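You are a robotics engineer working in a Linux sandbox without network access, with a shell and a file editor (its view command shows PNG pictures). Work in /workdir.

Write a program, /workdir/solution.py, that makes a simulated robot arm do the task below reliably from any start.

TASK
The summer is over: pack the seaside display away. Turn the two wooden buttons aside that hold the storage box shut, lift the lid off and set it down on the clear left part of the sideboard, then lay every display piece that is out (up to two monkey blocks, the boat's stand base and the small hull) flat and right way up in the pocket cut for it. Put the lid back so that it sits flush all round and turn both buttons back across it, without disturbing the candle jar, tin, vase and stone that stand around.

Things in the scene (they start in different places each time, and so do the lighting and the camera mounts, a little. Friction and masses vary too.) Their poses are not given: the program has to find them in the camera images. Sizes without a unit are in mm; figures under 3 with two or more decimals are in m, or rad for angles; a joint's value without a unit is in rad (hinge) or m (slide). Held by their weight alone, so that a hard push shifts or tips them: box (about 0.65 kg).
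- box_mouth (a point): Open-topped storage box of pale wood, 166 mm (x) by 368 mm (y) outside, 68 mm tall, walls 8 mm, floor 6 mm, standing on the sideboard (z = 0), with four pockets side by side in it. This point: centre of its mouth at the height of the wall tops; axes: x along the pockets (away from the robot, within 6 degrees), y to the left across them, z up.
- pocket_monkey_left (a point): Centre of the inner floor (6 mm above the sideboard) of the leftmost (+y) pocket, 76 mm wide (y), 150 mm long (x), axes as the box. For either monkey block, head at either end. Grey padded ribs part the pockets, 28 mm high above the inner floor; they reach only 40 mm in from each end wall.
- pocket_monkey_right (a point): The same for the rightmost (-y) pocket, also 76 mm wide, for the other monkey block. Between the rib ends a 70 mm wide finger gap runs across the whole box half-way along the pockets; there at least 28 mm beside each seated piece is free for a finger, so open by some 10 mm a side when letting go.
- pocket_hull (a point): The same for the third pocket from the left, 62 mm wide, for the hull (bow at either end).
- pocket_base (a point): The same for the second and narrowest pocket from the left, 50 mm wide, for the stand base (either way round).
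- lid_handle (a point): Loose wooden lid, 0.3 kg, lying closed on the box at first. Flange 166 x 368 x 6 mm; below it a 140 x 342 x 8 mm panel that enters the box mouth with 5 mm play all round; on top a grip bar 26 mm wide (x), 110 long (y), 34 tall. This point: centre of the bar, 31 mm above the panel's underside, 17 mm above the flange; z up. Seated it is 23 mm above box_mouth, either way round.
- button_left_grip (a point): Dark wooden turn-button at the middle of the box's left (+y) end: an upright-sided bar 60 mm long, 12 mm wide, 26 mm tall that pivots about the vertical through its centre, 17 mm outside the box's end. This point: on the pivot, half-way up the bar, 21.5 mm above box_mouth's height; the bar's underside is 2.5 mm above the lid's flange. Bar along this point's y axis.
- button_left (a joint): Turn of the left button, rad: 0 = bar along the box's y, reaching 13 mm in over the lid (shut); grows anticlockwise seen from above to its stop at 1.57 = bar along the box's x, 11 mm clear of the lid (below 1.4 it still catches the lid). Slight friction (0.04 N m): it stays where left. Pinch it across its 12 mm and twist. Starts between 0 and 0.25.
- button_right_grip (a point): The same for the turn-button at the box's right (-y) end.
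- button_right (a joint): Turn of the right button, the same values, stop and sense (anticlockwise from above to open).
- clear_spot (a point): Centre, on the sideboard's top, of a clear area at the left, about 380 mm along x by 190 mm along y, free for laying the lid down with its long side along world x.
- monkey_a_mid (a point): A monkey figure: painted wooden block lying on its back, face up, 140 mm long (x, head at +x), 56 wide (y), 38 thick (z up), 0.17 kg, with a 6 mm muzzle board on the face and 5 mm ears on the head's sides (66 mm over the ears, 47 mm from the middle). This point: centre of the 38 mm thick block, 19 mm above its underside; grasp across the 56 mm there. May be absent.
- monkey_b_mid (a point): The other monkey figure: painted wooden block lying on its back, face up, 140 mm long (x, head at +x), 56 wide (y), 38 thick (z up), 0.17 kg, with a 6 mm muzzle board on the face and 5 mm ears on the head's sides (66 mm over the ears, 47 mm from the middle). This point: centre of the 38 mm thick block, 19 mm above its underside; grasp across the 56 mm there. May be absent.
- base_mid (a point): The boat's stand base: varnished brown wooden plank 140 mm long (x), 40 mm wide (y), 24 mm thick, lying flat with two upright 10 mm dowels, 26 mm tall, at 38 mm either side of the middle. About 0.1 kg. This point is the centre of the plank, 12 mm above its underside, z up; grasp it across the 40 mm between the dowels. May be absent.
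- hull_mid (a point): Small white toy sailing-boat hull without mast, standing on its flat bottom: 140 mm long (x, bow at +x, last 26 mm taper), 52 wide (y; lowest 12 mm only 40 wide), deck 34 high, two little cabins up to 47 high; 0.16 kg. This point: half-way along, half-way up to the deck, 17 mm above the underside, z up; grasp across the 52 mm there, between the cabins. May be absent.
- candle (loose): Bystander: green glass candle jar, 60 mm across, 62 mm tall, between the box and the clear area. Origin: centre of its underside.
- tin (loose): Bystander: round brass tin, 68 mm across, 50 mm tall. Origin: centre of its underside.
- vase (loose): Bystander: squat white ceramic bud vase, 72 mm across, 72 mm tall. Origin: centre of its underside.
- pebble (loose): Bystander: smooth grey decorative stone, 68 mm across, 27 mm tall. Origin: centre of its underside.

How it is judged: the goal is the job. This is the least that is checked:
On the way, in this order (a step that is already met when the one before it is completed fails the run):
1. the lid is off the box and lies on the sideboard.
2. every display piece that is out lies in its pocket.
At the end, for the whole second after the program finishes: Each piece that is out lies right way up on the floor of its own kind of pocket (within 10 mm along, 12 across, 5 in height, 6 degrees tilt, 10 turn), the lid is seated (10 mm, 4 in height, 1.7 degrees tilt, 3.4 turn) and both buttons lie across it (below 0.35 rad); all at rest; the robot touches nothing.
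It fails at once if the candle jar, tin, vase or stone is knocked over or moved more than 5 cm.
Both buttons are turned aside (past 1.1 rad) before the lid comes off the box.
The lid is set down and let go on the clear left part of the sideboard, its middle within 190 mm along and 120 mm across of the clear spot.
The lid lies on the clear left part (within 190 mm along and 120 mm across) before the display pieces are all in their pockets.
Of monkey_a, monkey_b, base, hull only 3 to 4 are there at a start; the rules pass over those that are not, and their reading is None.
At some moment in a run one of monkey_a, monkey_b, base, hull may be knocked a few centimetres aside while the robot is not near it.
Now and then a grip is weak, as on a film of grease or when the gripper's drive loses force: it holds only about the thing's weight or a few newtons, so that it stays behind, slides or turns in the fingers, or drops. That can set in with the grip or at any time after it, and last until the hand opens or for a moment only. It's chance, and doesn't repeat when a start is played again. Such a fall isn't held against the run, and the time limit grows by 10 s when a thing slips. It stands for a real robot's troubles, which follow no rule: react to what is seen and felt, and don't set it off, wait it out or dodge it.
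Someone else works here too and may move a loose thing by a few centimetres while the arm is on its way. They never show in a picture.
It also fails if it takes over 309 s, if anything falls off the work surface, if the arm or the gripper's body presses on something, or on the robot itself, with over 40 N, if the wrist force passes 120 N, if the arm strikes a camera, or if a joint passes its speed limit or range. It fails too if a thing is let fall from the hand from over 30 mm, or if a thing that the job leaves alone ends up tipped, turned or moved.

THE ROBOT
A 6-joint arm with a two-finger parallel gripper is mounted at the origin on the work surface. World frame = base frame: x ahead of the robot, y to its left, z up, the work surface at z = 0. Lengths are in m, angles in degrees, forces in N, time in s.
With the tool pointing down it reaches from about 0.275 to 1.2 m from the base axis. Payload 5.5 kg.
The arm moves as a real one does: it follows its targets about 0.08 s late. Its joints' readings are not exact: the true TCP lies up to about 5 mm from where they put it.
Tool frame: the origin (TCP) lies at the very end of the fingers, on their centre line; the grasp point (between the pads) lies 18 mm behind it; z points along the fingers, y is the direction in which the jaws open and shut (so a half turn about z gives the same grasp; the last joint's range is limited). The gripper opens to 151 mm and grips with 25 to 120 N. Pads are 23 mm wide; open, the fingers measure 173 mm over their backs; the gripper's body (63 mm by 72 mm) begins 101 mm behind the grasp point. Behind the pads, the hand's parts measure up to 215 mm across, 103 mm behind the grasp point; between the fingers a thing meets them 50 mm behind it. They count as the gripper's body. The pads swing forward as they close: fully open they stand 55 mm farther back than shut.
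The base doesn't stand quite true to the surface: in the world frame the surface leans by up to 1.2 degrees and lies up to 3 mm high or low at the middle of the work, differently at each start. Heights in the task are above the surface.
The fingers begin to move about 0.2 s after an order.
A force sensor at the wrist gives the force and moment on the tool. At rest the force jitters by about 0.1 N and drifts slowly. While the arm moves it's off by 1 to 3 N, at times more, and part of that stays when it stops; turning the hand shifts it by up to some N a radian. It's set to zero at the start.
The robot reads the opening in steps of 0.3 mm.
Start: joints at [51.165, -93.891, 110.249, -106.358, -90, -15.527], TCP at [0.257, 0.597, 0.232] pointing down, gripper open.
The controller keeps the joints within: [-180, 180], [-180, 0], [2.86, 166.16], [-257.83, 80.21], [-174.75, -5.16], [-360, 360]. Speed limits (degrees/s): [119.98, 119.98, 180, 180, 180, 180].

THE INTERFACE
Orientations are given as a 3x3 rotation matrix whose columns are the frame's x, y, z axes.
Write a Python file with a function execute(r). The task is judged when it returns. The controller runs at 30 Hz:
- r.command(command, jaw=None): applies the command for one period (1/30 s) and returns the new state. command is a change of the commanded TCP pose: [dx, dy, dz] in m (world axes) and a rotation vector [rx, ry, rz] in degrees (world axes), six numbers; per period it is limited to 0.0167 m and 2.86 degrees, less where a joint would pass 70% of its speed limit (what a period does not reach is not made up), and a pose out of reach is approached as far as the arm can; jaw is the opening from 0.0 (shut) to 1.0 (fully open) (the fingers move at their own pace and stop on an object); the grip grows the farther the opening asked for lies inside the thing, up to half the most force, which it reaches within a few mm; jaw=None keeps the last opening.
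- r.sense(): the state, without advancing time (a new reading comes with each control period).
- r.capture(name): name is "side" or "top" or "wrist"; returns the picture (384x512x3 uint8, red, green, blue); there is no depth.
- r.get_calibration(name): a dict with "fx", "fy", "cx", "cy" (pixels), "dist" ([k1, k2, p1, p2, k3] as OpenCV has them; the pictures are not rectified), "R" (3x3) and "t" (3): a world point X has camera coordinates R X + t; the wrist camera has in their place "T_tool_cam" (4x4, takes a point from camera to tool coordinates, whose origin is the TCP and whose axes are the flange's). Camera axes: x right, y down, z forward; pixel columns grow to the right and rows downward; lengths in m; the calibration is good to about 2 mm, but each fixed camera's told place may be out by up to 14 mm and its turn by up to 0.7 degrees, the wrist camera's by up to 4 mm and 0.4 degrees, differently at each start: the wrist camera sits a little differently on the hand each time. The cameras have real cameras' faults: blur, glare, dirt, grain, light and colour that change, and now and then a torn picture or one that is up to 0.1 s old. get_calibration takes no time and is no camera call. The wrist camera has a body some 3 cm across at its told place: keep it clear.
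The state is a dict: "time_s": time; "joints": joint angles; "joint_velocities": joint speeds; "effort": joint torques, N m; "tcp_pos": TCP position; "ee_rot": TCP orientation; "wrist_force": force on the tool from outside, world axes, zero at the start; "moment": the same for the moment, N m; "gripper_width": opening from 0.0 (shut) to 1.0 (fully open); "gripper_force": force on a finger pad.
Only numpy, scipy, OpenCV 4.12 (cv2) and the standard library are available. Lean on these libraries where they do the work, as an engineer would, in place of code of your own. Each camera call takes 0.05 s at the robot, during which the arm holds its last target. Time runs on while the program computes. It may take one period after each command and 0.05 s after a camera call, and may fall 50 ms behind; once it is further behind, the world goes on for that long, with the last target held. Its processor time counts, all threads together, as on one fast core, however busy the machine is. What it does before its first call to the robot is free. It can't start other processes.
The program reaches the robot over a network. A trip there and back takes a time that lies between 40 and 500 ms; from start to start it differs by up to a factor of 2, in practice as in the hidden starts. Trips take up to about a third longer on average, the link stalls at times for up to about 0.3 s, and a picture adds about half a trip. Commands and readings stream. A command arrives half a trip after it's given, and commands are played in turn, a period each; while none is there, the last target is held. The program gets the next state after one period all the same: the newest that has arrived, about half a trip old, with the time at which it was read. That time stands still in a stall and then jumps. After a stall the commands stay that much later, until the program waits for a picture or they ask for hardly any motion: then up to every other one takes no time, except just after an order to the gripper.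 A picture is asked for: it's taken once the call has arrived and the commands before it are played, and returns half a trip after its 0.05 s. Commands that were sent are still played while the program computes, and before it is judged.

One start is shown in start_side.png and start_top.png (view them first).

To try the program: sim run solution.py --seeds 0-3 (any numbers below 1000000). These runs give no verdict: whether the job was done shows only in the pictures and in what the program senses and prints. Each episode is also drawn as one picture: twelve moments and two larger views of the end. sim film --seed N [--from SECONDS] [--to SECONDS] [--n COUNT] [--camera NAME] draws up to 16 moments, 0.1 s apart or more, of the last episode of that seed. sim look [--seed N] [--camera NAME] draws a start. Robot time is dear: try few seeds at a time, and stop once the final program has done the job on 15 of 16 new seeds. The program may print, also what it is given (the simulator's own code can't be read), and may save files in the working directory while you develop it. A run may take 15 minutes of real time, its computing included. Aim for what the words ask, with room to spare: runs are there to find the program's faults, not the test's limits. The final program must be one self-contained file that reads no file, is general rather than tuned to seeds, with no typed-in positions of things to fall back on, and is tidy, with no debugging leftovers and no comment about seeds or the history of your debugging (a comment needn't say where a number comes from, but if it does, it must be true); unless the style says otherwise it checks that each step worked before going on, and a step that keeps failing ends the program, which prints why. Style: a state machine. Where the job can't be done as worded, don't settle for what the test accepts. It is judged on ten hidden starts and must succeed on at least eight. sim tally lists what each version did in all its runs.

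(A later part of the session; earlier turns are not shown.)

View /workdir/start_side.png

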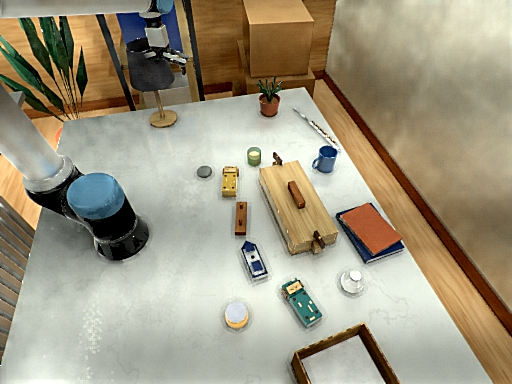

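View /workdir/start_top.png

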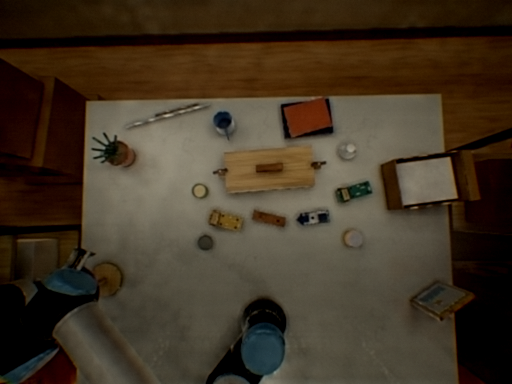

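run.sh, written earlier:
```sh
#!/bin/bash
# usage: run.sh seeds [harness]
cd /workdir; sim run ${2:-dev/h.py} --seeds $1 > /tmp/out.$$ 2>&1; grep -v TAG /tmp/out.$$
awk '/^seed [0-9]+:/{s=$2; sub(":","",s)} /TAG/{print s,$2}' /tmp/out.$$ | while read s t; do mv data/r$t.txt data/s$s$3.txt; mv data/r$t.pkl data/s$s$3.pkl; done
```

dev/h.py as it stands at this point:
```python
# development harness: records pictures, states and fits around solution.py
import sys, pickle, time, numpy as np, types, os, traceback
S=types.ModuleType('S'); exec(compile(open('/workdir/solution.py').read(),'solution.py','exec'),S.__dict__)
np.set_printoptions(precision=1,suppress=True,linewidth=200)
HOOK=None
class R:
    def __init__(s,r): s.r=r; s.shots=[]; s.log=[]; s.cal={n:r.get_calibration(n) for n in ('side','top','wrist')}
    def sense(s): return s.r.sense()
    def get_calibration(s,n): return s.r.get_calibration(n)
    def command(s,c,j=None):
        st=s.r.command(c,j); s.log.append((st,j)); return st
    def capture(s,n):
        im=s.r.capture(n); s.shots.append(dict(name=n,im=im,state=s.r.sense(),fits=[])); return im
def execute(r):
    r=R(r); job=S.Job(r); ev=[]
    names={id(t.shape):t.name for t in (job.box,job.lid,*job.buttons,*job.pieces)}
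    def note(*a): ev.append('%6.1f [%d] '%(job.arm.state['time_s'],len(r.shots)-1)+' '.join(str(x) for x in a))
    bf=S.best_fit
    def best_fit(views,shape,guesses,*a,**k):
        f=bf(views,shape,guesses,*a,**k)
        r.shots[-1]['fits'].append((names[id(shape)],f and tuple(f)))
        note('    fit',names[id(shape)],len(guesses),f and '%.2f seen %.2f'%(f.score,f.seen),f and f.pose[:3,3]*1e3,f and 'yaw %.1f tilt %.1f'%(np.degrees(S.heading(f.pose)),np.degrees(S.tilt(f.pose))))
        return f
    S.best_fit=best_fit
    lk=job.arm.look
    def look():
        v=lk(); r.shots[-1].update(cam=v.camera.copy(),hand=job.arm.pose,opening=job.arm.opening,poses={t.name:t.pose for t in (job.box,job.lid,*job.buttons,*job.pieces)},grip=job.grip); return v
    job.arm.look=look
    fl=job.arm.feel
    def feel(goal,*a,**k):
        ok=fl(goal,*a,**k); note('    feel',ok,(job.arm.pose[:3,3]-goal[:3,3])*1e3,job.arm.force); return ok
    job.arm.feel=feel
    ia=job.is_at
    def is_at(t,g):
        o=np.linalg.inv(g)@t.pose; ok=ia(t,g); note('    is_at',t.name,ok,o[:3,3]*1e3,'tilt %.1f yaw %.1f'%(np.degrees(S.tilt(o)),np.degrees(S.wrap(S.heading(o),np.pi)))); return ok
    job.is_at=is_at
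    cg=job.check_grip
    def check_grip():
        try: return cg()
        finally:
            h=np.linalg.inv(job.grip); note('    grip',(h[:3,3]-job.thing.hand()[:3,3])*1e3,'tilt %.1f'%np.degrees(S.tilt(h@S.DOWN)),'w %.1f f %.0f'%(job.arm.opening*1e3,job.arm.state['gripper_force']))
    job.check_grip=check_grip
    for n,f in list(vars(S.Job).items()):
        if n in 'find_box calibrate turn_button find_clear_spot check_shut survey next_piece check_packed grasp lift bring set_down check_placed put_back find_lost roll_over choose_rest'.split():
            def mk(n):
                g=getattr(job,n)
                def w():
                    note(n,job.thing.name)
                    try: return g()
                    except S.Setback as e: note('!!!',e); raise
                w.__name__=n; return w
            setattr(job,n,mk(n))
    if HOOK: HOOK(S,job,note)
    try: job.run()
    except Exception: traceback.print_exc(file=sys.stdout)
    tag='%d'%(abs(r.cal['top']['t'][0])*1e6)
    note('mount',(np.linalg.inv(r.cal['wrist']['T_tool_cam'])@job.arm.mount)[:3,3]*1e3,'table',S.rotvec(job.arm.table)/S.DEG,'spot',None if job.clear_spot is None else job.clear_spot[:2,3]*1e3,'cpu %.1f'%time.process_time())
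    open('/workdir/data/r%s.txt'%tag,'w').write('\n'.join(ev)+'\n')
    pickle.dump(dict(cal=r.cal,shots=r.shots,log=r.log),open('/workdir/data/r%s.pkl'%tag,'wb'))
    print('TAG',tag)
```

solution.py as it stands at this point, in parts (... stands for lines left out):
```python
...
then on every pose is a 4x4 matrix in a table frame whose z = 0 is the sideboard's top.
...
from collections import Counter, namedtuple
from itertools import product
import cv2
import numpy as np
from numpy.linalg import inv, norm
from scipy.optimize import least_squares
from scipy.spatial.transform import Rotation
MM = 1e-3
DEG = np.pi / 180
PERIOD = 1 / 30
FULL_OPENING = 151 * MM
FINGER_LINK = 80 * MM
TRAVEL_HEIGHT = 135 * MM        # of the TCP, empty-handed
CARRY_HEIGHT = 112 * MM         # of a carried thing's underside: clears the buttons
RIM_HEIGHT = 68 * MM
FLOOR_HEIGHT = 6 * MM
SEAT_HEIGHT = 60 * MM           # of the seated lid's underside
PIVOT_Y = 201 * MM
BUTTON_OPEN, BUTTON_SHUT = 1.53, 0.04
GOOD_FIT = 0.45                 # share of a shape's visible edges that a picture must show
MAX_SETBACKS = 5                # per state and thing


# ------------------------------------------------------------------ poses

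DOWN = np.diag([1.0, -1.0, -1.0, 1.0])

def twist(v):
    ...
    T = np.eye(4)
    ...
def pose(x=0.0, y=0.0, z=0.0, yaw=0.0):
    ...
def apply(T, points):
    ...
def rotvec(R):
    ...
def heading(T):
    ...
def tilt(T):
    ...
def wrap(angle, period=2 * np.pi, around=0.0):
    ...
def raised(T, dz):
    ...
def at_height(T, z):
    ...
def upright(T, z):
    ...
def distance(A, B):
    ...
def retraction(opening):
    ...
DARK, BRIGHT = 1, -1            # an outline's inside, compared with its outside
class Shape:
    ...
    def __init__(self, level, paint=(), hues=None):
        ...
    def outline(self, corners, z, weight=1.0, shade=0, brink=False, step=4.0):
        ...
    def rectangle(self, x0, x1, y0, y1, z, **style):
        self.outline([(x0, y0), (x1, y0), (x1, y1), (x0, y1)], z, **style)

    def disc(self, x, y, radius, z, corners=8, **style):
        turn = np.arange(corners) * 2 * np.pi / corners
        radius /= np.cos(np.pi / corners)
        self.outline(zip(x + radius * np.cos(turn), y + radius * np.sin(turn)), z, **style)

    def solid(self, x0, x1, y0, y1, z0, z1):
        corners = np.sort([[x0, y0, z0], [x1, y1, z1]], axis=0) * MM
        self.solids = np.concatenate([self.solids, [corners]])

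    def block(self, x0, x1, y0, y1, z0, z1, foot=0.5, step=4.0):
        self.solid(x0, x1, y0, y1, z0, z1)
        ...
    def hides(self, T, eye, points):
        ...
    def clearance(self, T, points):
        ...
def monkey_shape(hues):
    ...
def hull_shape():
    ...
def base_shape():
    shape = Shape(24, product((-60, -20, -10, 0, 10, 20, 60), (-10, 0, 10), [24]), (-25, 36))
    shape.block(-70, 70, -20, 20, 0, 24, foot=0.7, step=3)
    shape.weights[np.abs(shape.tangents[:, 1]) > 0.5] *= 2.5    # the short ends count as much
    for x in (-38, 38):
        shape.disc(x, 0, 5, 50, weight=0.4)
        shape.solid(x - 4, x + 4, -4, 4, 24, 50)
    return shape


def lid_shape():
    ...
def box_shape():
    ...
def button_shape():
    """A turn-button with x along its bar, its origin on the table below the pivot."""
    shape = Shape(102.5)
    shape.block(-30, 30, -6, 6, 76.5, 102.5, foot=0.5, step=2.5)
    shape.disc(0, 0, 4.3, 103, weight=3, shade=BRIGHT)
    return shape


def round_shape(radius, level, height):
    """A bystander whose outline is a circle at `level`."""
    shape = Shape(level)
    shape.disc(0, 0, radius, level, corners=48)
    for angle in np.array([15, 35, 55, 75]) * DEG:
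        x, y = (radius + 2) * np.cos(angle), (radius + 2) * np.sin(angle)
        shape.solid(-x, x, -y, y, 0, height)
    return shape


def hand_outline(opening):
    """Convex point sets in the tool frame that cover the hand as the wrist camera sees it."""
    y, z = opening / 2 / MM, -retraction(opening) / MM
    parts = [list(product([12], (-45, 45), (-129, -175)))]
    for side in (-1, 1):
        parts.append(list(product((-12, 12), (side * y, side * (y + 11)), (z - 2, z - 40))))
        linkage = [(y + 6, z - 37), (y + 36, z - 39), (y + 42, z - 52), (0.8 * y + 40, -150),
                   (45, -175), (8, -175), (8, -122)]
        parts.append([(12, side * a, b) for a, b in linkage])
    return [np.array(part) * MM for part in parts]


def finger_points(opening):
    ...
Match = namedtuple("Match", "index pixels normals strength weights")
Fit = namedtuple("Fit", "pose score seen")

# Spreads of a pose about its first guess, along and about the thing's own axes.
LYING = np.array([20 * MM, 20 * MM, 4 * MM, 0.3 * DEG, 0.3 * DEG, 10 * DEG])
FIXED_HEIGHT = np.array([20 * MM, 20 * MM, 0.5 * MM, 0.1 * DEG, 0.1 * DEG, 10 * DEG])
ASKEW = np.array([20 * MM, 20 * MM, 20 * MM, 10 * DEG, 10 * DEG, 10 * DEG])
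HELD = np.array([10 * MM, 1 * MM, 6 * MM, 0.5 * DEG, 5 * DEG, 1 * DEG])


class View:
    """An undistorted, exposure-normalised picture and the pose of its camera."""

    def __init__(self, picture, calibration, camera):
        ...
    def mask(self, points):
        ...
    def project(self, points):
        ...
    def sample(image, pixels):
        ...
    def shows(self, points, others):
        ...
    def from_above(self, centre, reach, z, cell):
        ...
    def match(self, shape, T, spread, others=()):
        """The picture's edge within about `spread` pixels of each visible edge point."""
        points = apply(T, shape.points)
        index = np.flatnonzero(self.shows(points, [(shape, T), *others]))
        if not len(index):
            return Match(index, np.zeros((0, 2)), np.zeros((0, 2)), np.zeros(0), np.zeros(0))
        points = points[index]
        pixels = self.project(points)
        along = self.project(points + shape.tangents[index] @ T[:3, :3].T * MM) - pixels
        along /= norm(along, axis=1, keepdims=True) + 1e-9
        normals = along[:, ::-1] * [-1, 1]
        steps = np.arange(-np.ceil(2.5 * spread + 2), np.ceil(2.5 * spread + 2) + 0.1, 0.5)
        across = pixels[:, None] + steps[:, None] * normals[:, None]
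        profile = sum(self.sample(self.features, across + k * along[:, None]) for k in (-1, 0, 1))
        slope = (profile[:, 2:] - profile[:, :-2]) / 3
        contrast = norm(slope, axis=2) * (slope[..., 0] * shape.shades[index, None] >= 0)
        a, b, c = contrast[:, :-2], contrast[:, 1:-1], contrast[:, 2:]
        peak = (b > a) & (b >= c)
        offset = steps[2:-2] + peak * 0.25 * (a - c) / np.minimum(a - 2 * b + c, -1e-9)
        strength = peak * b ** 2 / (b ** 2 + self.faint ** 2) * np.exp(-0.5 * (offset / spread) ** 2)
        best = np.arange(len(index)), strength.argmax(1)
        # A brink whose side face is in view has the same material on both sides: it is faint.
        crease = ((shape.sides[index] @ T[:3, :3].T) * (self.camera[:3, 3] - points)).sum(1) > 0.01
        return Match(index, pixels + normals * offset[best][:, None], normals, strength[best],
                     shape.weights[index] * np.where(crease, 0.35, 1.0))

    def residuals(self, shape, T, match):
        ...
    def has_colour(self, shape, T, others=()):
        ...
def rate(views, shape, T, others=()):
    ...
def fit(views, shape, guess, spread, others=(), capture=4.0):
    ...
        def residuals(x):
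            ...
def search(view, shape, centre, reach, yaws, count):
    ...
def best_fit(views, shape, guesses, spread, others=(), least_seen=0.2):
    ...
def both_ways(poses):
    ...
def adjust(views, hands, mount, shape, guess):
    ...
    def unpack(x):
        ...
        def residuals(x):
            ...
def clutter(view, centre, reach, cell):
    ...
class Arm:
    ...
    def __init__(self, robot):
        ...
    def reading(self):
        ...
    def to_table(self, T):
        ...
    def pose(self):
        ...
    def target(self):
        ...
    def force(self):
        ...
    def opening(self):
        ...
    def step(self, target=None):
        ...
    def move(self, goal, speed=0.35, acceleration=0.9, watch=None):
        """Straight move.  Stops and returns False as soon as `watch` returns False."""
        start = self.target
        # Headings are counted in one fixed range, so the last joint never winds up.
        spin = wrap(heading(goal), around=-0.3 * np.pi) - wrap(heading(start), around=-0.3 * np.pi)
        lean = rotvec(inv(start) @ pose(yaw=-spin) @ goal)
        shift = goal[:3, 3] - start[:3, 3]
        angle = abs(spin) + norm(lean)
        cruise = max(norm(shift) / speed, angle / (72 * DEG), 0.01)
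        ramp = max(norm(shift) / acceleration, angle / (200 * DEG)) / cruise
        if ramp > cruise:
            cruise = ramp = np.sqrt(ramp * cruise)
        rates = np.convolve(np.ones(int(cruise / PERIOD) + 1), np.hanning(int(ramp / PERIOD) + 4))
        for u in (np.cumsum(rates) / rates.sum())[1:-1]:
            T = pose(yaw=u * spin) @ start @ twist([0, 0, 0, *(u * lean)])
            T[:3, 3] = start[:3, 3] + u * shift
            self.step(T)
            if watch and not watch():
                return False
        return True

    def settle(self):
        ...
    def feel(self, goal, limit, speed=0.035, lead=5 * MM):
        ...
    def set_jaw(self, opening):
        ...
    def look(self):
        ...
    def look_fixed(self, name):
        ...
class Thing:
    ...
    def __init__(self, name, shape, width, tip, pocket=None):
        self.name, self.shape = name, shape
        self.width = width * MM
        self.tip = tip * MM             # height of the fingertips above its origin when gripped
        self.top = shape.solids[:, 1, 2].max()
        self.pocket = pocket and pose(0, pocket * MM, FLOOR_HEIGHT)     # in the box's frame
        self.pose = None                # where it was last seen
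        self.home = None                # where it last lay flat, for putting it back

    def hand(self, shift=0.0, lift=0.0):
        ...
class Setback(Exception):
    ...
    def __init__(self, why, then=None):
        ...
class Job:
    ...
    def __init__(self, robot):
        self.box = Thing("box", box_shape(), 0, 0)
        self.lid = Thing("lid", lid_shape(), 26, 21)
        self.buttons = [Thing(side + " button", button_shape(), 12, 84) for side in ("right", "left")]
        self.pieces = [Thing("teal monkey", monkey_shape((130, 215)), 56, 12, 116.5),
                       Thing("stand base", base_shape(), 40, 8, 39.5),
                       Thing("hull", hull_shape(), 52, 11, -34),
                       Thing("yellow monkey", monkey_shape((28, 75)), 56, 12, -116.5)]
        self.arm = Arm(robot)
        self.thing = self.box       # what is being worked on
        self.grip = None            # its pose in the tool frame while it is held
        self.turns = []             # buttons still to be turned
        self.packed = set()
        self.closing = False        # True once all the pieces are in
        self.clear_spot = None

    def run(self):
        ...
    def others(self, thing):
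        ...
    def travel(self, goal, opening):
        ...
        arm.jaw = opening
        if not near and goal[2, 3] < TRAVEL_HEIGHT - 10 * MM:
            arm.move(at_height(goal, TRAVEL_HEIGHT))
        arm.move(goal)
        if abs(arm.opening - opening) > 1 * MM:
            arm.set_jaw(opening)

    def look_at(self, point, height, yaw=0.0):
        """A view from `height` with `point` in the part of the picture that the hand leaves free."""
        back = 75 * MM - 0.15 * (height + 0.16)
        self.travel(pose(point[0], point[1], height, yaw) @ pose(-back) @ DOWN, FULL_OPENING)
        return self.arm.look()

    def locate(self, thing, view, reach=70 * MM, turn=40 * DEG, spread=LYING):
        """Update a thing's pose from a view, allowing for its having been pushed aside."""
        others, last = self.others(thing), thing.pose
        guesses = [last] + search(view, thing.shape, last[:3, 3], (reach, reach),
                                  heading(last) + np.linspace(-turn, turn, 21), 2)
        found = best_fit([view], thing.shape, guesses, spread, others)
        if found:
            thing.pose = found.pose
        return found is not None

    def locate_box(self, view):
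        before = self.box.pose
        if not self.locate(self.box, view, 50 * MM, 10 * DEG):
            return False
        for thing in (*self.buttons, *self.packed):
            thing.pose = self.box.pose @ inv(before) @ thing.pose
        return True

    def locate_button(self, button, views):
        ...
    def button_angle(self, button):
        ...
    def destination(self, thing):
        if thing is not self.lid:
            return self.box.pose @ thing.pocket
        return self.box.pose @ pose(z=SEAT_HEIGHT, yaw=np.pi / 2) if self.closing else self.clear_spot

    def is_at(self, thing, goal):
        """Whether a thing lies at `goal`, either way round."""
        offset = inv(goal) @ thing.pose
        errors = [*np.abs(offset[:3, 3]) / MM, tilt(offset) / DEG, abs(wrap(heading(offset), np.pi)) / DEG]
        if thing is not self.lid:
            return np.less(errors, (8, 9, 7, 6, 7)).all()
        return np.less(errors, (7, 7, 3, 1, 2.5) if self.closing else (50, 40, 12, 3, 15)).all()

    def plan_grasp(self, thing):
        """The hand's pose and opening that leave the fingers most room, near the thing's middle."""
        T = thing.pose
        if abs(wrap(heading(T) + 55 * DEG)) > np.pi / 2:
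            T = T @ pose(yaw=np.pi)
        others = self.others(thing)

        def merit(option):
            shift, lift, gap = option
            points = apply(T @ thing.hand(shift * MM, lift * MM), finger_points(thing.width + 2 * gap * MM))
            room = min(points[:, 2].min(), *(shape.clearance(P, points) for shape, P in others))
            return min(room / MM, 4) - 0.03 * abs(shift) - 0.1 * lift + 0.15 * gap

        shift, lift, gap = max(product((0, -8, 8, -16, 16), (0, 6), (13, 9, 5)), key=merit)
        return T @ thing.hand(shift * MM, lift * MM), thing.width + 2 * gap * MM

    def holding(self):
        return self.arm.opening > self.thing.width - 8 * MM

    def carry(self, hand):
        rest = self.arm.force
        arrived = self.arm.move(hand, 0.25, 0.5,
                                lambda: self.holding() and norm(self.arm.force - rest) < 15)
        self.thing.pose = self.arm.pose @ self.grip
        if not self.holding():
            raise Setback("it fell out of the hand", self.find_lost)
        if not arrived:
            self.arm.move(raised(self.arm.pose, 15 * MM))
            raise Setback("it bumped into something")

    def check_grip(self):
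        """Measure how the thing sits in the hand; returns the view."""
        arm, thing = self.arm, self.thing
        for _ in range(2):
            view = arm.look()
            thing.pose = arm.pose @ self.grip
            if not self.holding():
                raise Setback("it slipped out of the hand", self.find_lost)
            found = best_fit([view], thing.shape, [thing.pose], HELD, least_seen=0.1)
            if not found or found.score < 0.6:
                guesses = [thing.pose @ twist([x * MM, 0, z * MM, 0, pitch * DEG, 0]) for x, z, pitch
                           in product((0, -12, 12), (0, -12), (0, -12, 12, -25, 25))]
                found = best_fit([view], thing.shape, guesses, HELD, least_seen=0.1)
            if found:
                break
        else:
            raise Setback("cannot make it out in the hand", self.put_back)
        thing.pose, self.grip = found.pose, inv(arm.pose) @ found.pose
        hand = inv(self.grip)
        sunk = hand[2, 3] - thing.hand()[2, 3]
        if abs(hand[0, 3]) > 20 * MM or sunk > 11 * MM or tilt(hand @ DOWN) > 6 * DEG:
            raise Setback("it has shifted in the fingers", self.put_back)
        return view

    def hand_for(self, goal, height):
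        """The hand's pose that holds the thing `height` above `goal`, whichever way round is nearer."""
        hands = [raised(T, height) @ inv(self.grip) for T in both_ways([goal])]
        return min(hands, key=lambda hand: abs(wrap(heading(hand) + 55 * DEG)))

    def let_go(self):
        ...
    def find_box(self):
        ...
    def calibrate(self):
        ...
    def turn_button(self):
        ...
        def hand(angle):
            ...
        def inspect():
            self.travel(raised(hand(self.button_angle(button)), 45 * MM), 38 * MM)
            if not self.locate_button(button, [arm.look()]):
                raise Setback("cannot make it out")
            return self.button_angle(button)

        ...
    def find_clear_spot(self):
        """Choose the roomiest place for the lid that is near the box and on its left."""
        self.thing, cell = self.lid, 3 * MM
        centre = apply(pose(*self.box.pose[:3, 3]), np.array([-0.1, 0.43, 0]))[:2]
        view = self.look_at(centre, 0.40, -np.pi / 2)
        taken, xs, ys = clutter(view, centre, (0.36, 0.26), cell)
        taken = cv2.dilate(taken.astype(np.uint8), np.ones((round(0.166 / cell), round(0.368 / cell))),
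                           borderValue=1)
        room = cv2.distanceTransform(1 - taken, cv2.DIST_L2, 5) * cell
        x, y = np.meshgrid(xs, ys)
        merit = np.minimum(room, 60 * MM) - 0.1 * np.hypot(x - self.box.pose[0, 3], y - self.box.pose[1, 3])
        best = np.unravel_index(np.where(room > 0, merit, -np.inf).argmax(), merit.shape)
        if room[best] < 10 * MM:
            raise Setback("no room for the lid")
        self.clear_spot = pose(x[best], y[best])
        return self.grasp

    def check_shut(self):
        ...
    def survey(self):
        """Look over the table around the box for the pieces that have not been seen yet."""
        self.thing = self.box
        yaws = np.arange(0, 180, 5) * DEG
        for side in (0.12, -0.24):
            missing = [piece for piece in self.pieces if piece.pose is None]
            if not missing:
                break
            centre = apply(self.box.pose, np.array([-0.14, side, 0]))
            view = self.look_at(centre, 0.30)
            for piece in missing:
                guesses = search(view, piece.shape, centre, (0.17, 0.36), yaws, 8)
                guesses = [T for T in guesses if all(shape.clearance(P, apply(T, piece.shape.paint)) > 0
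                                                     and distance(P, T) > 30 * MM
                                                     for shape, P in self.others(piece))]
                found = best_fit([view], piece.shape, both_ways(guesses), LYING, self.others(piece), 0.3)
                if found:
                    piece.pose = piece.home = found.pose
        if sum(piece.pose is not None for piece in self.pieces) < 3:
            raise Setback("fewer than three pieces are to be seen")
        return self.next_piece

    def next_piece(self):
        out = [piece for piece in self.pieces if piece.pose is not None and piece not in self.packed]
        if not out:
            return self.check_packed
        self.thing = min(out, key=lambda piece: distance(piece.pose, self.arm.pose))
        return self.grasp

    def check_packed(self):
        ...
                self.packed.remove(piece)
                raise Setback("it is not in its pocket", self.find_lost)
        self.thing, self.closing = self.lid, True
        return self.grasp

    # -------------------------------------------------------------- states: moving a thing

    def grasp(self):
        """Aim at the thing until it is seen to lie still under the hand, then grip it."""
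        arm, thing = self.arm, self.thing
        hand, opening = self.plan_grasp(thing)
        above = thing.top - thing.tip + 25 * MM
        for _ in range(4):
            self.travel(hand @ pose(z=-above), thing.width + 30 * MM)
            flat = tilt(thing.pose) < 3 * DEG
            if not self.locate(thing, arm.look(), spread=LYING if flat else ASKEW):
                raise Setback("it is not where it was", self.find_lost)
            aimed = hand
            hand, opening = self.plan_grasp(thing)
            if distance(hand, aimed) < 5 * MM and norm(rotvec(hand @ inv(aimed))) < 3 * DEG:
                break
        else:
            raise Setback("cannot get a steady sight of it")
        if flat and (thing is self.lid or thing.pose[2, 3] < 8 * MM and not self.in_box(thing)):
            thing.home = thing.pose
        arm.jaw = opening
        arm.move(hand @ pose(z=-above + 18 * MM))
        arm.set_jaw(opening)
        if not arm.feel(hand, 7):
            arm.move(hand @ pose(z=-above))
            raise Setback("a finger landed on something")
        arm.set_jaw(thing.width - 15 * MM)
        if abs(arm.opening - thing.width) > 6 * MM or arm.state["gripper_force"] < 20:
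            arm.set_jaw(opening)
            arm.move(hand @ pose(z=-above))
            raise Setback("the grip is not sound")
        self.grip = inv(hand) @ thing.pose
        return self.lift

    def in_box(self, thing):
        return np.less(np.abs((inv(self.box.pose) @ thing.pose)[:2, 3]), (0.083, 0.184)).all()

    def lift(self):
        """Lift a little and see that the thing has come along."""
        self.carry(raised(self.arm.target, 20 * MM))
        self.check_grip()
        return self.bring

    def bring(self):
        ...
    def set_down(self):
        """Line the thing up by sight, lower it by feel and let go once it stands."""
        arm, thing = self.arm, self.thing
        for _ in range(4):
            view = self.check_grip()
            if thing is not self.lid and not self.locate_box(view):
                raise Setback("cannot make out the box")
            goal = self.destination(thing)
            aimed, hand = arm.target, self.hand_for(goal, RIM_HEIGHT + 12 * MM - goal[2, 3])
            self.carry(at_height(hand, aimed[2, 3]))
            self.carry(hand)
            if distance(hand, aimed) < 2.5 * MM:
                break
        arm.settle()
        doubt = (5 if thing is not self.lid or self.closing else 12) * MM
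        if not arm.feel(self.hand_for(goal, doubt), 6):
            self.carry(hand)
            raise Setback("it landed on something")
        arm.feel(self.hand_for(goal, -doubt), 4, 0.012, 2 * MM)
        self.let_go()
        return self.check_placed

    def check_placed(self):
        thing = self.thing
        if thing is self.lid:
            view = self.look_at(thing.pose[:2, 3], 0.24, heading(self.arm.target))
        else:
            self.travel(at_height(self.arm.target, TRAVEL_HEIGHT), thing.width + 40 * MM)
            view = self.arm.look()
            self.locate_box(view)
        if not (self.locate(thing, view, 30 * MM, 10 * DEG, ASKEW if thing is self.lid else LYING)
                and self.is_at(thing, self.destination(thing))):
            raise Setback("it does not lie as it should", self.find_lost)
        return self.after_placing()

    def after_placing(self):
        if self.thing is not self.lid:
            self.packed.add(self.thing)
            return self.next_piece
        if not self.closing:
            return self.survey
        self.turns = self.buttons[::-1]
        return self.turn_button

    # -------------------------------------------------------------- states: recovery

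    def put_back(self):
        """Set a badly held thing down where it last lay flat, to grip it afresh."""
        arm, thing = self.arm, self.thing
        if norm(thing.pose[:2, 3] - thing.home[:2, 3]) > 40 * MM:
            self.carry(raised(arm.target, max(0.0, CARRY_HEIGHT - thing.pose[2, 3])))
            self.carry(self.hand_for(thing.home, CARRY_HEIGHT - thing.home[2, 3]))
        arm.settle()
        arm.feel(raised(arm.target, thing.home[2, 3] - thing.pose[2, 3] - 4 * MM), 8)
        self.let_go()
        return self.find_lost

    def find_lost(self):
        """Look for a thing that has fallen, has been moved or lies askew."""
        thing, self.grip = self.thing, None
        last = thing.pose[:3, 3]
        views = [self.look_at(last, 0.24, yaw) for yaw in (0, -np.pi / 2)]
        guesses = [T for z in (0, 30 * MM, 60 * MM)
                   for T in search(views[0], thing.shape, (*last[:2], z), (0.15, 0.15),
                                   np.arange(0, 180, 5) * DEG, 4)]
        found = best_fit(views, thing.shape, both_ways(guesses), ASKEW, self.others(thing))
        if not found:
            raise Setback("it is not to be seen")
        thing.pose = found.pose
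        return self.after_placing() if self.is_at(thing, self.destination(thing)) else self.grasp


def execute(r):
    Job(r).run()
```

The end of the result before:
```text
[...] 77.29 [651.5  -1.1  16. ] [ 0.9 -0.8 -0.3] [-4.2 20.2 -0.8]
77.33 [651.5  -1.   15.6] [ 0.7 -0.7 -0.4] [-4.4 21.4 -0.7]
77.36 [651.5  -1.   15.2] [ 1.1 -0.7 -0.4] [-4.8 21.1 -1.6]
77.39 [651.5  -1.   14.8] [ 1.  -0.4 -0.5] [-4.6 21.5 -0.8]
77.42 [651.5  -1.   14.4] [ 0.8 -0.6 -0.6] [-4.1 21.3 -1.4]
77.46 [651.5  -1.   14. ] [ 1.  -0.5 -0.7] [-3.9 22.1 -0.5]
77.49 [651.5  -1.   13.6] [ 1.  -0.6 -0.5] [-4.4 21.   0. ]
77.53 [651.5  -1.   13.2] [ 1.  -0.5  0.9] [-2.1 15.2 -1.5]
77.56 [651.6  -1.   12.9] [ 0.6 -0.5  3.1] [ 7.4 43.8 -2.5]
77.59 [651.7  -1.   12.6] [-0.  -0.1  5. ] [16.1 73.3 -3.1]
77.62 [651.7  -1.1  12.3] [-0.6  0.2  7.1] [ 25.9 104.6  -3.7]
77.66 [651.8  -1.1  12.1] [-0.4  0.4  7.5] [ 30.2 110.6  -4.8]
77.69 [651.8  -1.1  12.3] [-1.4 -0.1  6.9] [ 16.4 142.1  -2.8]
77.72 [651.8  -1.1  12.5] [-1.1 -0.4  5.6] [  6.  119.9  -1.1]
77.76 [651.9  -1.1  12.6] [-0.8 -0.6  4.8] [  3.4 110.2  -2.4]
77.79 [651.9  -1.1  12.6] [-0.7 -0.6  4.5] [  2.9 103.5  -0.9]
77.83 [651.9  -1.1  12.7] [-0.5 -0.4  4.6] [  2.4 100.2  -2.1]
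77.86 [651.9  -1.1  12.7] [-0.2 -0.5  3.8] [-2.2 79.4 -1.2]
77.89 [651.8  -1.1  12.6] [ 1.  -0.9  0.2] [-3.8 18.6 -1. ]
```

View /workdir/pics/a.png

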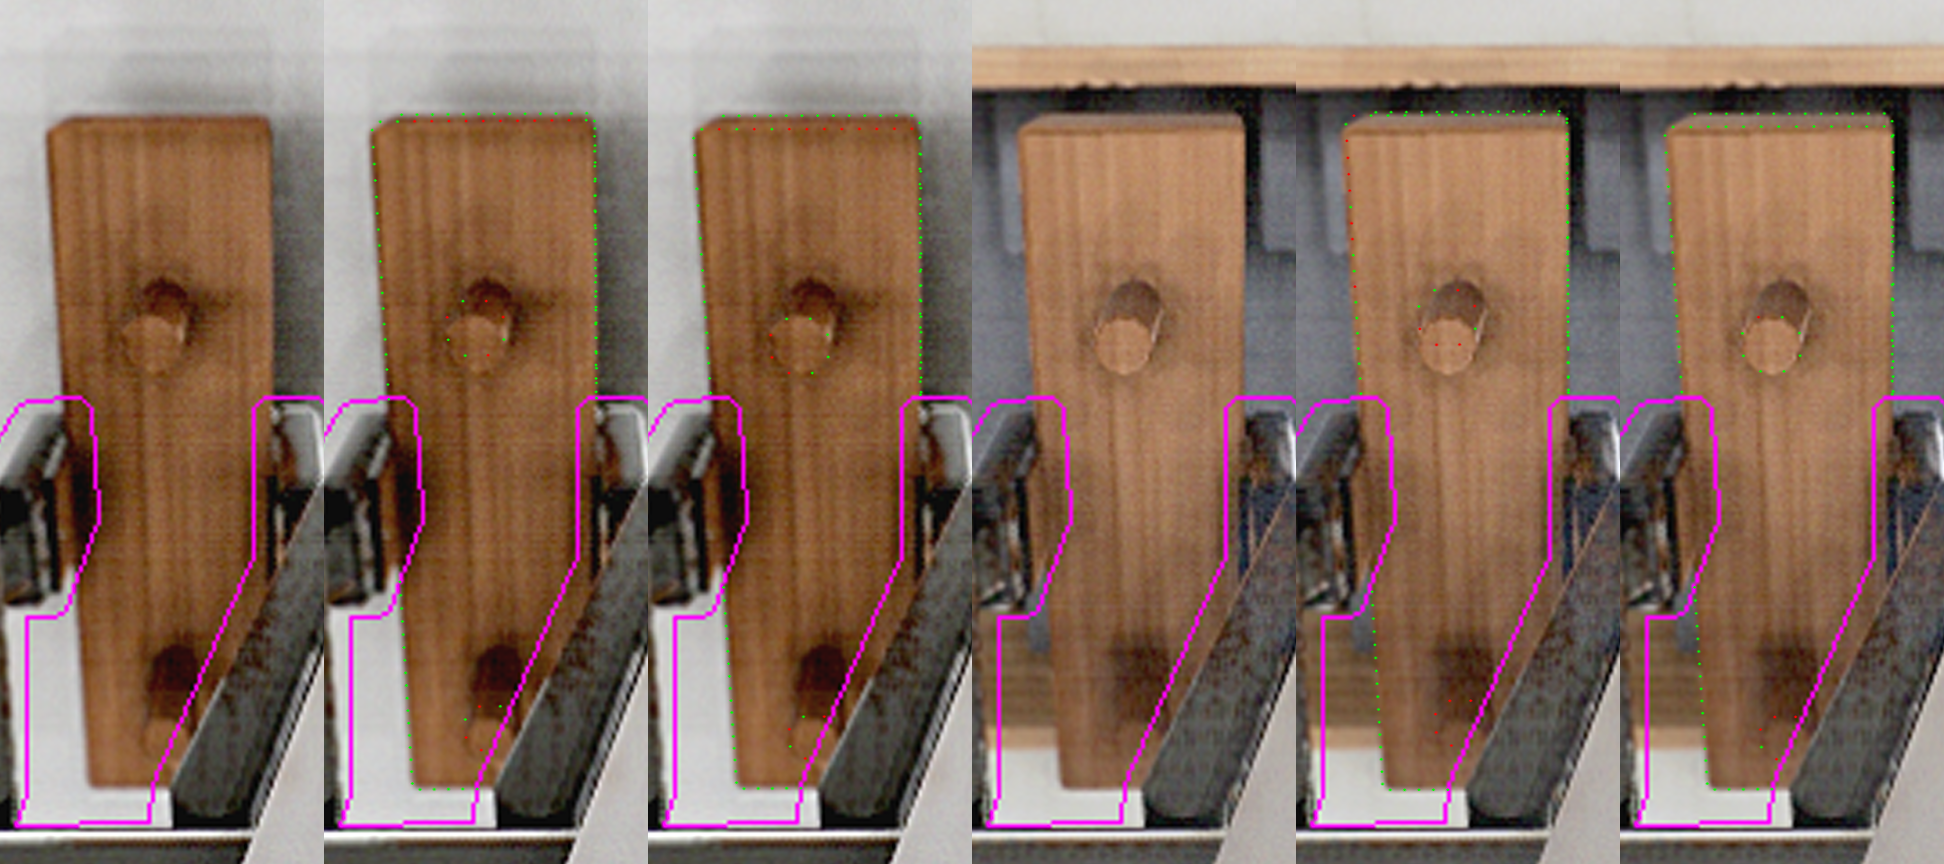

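```bash
cd /workdir; cat > dev/ed.py <<'E'
class Ed:
    def __init__(s): s.s=open('/workdir/solution.py').read()
    def rep(s,a,b):
        assert s.s.count(a)==1,(s.s.count(a),a); s.s=s.s.replace(a,b)
    def between(s,a,b,new):
        i=s.s.index(a); j=s.s.index(b,i) if b else len(s.s); s.s=s.s[:i]+new+s.s[j:]
    def save(s): open('/workdir/solution.py','w').write(s.s)
E
cd dev; python3 - <<'E'
from ed import Ed
e=Ed()
e.between('def round_shape','def hand_outline','')
e.between('    def disc(','    def solid(','''    def disc(self, x, y, radius, z, **style):
        turn = np.arange(8) * np.pi / 4
        radius /= np.cos(np.pi / 8)
        self.outline(zip(x + radius * np.cos(turn), y + radius * np.sin(turn)), z, **style)

''')
e.rep("np.where(crease, 0.35, 1.0)","np.where(crease, 0.35 / spread ** 2, 1.0)")
e.rep("shape.disc(x, 0, 5, 50, weight=0.4)","shape.disc(x, 0, 5, 50)")
e.rep('''HELD = np.array([10 * MM, 1 * MM, 6 * MM, 0.5 * DEG, 5 * DEG, 1 * DEG])''','''HELD = np.array([3 * MM, 1 * MM, 2 * MM, 0.3 * DEG, 0.3 * DEG, 0.5 * DEG])
SLIPPED = np.array([10 * MM, 1 * MM, 6 * MM, 0.3 * DEG, 5 * DEG, 0.5 * DEG])''')
e.rep('''        self.home = None                # where it last lay flat, for putting it back
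''','''        self.home = None                # a place on the table where it can be put down
        self.avoid = []                 # places along it where a finger found no room
''')
e.between("    def locate(self, thing","    def locate_box",'''    def see(self, locate):
        """Look from where the hand is until `locate(view)` succeeds; a picture may be torn."""
        return any(locate(self.arm.look()) for _ in range(2))

    def locate(self, thing, view, reach=80 * MM, turn=40 * DEG, spread=None):
        """Update a thing's pose from a view, allowing for its having been pushed aside."""
        last, flat = thing.pose, tilt(thing.pose) < FLAT
        guesses = [upright(last, last[2, 3]) if flat else last]
        guesses += search(view, thing.shape, last[:3, 3], (reach, reach),
                          heading(last) + np.linspace(-turn, turn, 21), 2)
        if spread is None:
            spread = LYING if flat else ASKEW
        found = best_fit([view], thing.shape, guesses, spread, self.others(thing))
        if found:
            thing.pose = found.pose
        return found is not None

''')
e.rep("MAX_SETBACKS =","FLAT = 3 * DEG                  # a thing tilted less than this counts as lying flat\nMAX_SETBACKS =")
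e.rep('''        if not self.locate(self.box, view, 50 * MM, 10 * DEG):
            return False
''','''        if not self.locate(self.box, view, 50 * MM, 10 * DEG):
            return False
        self.box.pose = upright(self.box.pose, self.box.pose[2, 3])
''')
e.rep("(7, 7, 3, 1, 2.5)","(7, 7, 2.8, 1.5, 2.5)")
e.between("    def plan_grasp","    def holding",'''    def plan_grasp(self, thing):
        """The hand's pose and opening that leave the fingers most room, near the thing's middle."""
        turn = pose(yaw=np.pi * (abs(wrap(heading(thing.pose) - EASY_HEADING)) > np.pi / 2))
        others = self.others(thing)

        def hand(shift, lift):
            return thing.pose @ thing.hand(shift * MM, lift * MM) @ turn

        def merit(option):
            shift, lift, gap = option
            points = apply(hand(shift, lift), finger_points(thing.width + 2 * gap * MM))
            room = min(points[:, 2].min(), *(shape.clearance(T, points) for shape, T in others))
            tried = sum(abs(shift * MM - place) < 12 * MM for place in thing.avoid)
            return min(room / MM, 4) - 0.04 * abs(shift) - 0.1 * lift + 0.15 * gap - 5 * tried

        shift, lift, gap = max(product((0, -8, 8, -16, 16, -30, -44), (0, 6), (13, 9, 5)), key=merit)
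        return hand(shift, lift), thing.width + 2 * gap * MM

''')
e.rep("BUTTON_OPEN, BUTTON","EASY_HEADING = -55 * DEG        # the hand works within half a turn of this\nBUTTON_OPEN, BUTTON")
e.rep("abs(wrap(heading(hand) + 55 * DEG))","abs(wrap(heading(hand) - EASY_HEADING))")
e.rep("spin = wrap(heading(goal), around=-0.3 * np.pi) - wrap(heading(start), around=-0.3 * np.pi)","spin = wrap(heading(goal) - EASY_HEADING) - wrap(heading(start) - EASY_HEADING)")
e.between("    def check_grip","    def hand_for",'''    def locate_held(self, view):
        """Update the grip from a view, believing in a slip only if that fits clearly better."""
        arm, thing = self.arm, self.thing
        if not self.holding():
            raise Setback("it slipped out of the hand", self.find_lost)
        expected = arm.pose @ self.grip

        def slipped(shifts, sinks, pitches):
            guesses = [expected @ twist([x * MM, 0, -z * MM, 0, pitch * DEG, 0])
                       for x, z, pitch in product(shifts, sinks, pitches)]
            return best_fit([view], thing.shape, guesses, SLIPPED, least_seen=0.1)

        fits = [best_fit([view], thing.shape, [expected], HELD, least_seen=0.1),
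                slipped([0], (0, 8), (-5, 5))]
        if max(f.score if f else 0 for f in fits) < 0.62:
            fits.append(slipped((0, -12, 12), (0, 16), (0, -12, 12, -24, 24)))
        found = max(fits, key=lambda f: f.score + 0.05 * (f is fits[0]) if f else 0)
        if found:
            thing.pose, self.grip = found.pose, inv(arm.pose) @ found.pose
        return found is not None

    def check_grip(self, also=lambda view: True):
        """See that the thing sits in the hand well enough to be put in place."""
        if not self.see(lambda view: self.locate_held(view) and also(view)):
            raise Setback("cannot make out how it is held", self.put_back)
        hand = inv(self.grip)
        sunk = hand[2, 3] - self.thing.hand()[2, 3]
        if abs(hand[0, 3]) > 20 * MM or sunk > 10 * MM or tilt(hand @ DOWN) > 6 * DEG:
            raise Setback("it does not sit squarely in the fingers", self.put_back)

''')
e.rep('''            if not self.locate_button(button, [arm.look()]):''','''            if not self.see(lambda view: self.locate_button(button, [view])):''')
e.between("        x, y = np.meshgrid(xs, ys)\n        merit","        return self.grasp",'''        if room.max() < 15 * MM:
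            raise Setback("no room for the lid")
        spots = np.dstack(np.meshgrid(xs, ys))[room > 0.8 * room.max()]
        self.lid.home = pose(*spots[norm(spots - spots.mean(0), axis=1).argmin()])
''')
e.rep('"""Choose the roomiest place for the lid that is near the box and on its left."""','"""Choose the middle of the free part of the table left of the box for the lid."""')
e.rep("if self.closing else self.clear_spot","if self.closing else thing.home")
e.rep("        self.clear_spot = None\n","        self.picked = None          # where the held thing lay\n")
e.between("    def grasp(self)","    def lift(self)",'''    def grasp(self):
        """Aim at the thing until it is seen to lie still under the hand, then grip it."""
        arm, thing = self.arm, self.thing
        hand, opening = self.plan_grasp(thing)
        above = thing.top - thing.tip + 25 * MM
        for _ in range(4):
            self.travel(hand @ pose(z=-above), thing.width + 30 * MM)
            if not self.see(lambda view: self.locate(thing, view)):
                raise Setback("it is not where it was", self.find_lost)
            aimed = hand
            hand, opening = self.plan_grasp(thing)
            if distance(hand, aimed) < 6 * MM and norm(rotvec(hand @ inv(aimed))) < 3 * DEG:
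                break
        else:
            raise Setback("cannot get a steady sight of it")
        if thing.home is None:
            thing.home = upright(thing.pose, thing.pose[2, 3])
        arm.jaw = opening
        arm.move(hand @ pose(z=-above + 16 * MM))
        arm.set_jaw(opening)
        if not arm.feel(hand, 6):
            arm.move(hand @ pose(z=-above))
            thing.avoid.append((inv(thing.pose) @ hand)[0, 3])
            raise Setback("a finger landed on something")
        arm.set_jaw(thing.width - 15 * MM)
        if abs(arm.opening - thing.width) > 6 * MM:
            arm.set_jaw(opening)
            arm.move(hand @ pose(z=-above))
            raise Setback("the fingers did not close on it")
        self.grip, self.picked, thing.avoid = inv(hand) @ thing.pose, thing.pose, []
        return self.lift

''')
e.rep("piece.pose = piece.home = found.pose","piece.pose = found.pose")
e.between("        for _ in range(4):\n            view = self.check_grip()","        arm.feel(self.hand_for(goal, -doubt)",'''        for _ in range(4):
            if thing is self.lid:
                self.check_grip()
            else:
                self.check_grip(also=self.locate_box)
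            goal = self.destination(thing)
            aimed, hand = arm.target, self.hand_for(goal, RIM_HEIGHT + 14 * MM - goal[2, 3])
            if distance(hand, aimed) < 2.5 * MM:
                break
            self.carry(at_height(hand, max(aimed[2, 3], hand[2, 3])))
            self.carry(hand)
        self.carry(hand)
        arm.settle()
        doubt = (12 if goal is thing.home else 5) * MM      # in the height of what it lands on
        if not arm.feel(self.hand_for(goal, doubt), 6):
            self.carry(self.hand_for(goal, CARRY_HEIGHT - goal[2, 3]))
            if goal is thing.home:
                thing.home = pose(y=20 * MM) @ goal         # the candle stands on the box's side
            if thing is self.lid and self.closing:
                raise Setback("it does not go in", self.put_back)
            raise Setback("it landed on something")
''')
e.between("    def check_placed","    def after_placing",'''    def check_placed(self):
        """See that the thing lies where it was meant to."""
        thing = self.thing
        if thing is self.lid:
            self.stand_over(thing.pose[:2, 3], 0.24, heading(self.arm.target))
            seen = self.see(lambda view: self.locate(thing, view, 30 * MM, 10 * DEG, ASKEW))
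        else:
            self.travel(at_height(self.arm.target, TRAVEL_HEIGHT), thing.width + 40 * MM)
            seen = self.see(lambda view: self.locate_box(view)
                            and self.locate(thing, view, 15 * MM, 10 * DEG))
        if not (seen and self.is_at(thing, self.destination(thing))):
            raise Setback("it does not lie as it should", self.find_lost)
        return self.after_placing()

''')
e.between("    def look_at(","    def see(",'''    def stand_over(self, point, height, yaw=0.0):
        """Bring `point` into the part of the wrist picture that the open hand leaves free."""
        back = 75 * MM - 0.15 * (height + 0.16)
        self.travel(pose(point[0], point[1], height, yaw) @ pose(-back) @ DOWN, FULL_OPENING)

    def look_at(self, point, height, yaw=0.0):
        self.stand_over(point, height, yaw)
        return self.arm.look()

''')
e.between("    def put_back","def execute",'''    def put_back(self):
        """Set a badly held thing down, to grip it afresh."""
        arm, thing = self.arm, self.thing
        goal = upright(thing.pose, self.picked[2, 3])
        off_centre = abs(inv(self.grip)[0, 3]) > 20 * MM
        if distance(goal, self.picked) > 30 * MM or tilt(self.picked) > FLAT or off_centre:
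            goal = thing.home
            self.carry(raised(arm.target, max(0.0, CARRY_HEIGHT - thing.pose[2, 3])))
            self.carry(self.hand_for(goal, CARRY_HEIGHT - goal[2, 3]))
        arm.settle()
        arm.feel(raised(arm.target, goal[2, 3] - (arm.pose @ self.grip)[2, 3] - 6 * MM), 10)
        self.let_go()
        thing.pose = upright(thing.pose, goal[2, 3])
        return self.check_packed if goal is self.lid.home and self.closing else self.grasp

    def find_lost(self):
        """Look for a thing that has fallen, has been moved or lies askew."""
        thing, self.grip = self.thing, None
        last = thing.pose[:3, 3]
        views = [self.look_at(last, 0.24, yaw) for yaw in (-np.pi / 2, 0)]
        guesses = [T for z in (0, 30 * MM, 60 * MM)
                   for T in search(views[1], thing.shape, (*last[:2], z), (0.15, 0.15),
                                   np.arange(0, 180, 5) * DEG, 4)]
        found = best_fit(views, thing.shape, both_ways(guesses), ASKEW, self.others(thing))
        if not found:
            raise Setback("it is not to be seen")
        thing.pose = found.pose
        goal = self.destination(thing)
        return self.after_placing() if goal is not thing.home and self.is_at(thing, goal) else self.grasp


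''')
e.save()
E
sed -i "s/None if job.clear_spot is None else job.clear_spot\[:2,3\]/None if job.lid.home is None else job.lid.home[:2,3]/; s/def check_grip():/def check_grip(**k):/; s/return cg()/return cg(**k)/" h.py
cd ..; time dev/run.sh 1-4
```

```text
seed 1: ran (147.66 s, 7.86 s of it while the program computed)
  peaks (forces smoothed over 0.04 s; joint_speed as a share of its limit): {'wrist_N': 22.74, 'joint_speed': 0.56}; upsets: ['base knocked at 41.4 s']
  printed:
    72 s: grasp (stand base): a finger landed on something
    95 s: lift (teal monkey): it does not sit squarely in the fingers
    Packed 3 pieces and shut the box in 146 s.
seed 2: ran (133.02 s, 7.24 s of it while the program computed)
  peaks (forces smoothed over 0.04 s; joint_speed as a share of its limit): {'wrist_N': 22.35, 'joint_speed': 0.56}; upsets: ['monkey_a was moved 19 mm at 49.8 s', 'hull knocked at 56.9 s']
  printed:
    Packed 3 pieces and shut the box in 131 s.
seed 3: ran (149.09 s, 7.92 s of it while the program computed)
  peaks (forces smoothed over 0.04 s; joint_speed as a share of its limit): {'wrist_N': 35.79, 'joint_speed': 0.56}; upsets: ['monkey_a was moved 25 mm at 1.8 s', 'hull knocked at 34.5 s']
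  printed:
    Packed 4 pieces and shut the box in 147 s.
seed 4: ran (134.67 s, 8.32 s of it while the program computed)
  peaks (forces smoothed over 0.04 s; joint_speed as a share of its limit): {'wrist_N': 29.35, 'joint_speed': 0.56}
  printed:
    113 s: check_placed (lid): it does not lie as it should
    Packed 3 pieces and shut the box in 133 s.
seed 1 drawn, picture: /workdir/pics/film_13_1.png
seed 2 drawn, picture: /workdir/pics/film_13_2.png
seed 3 drawn, picture: /workdir/pics/film_13_3.png
seed 4 drawn, picture: /workdir/pics/film_13_4.png
4 run

real	9m28.778s
user	0m0.127s
sys	0m0.068s
```

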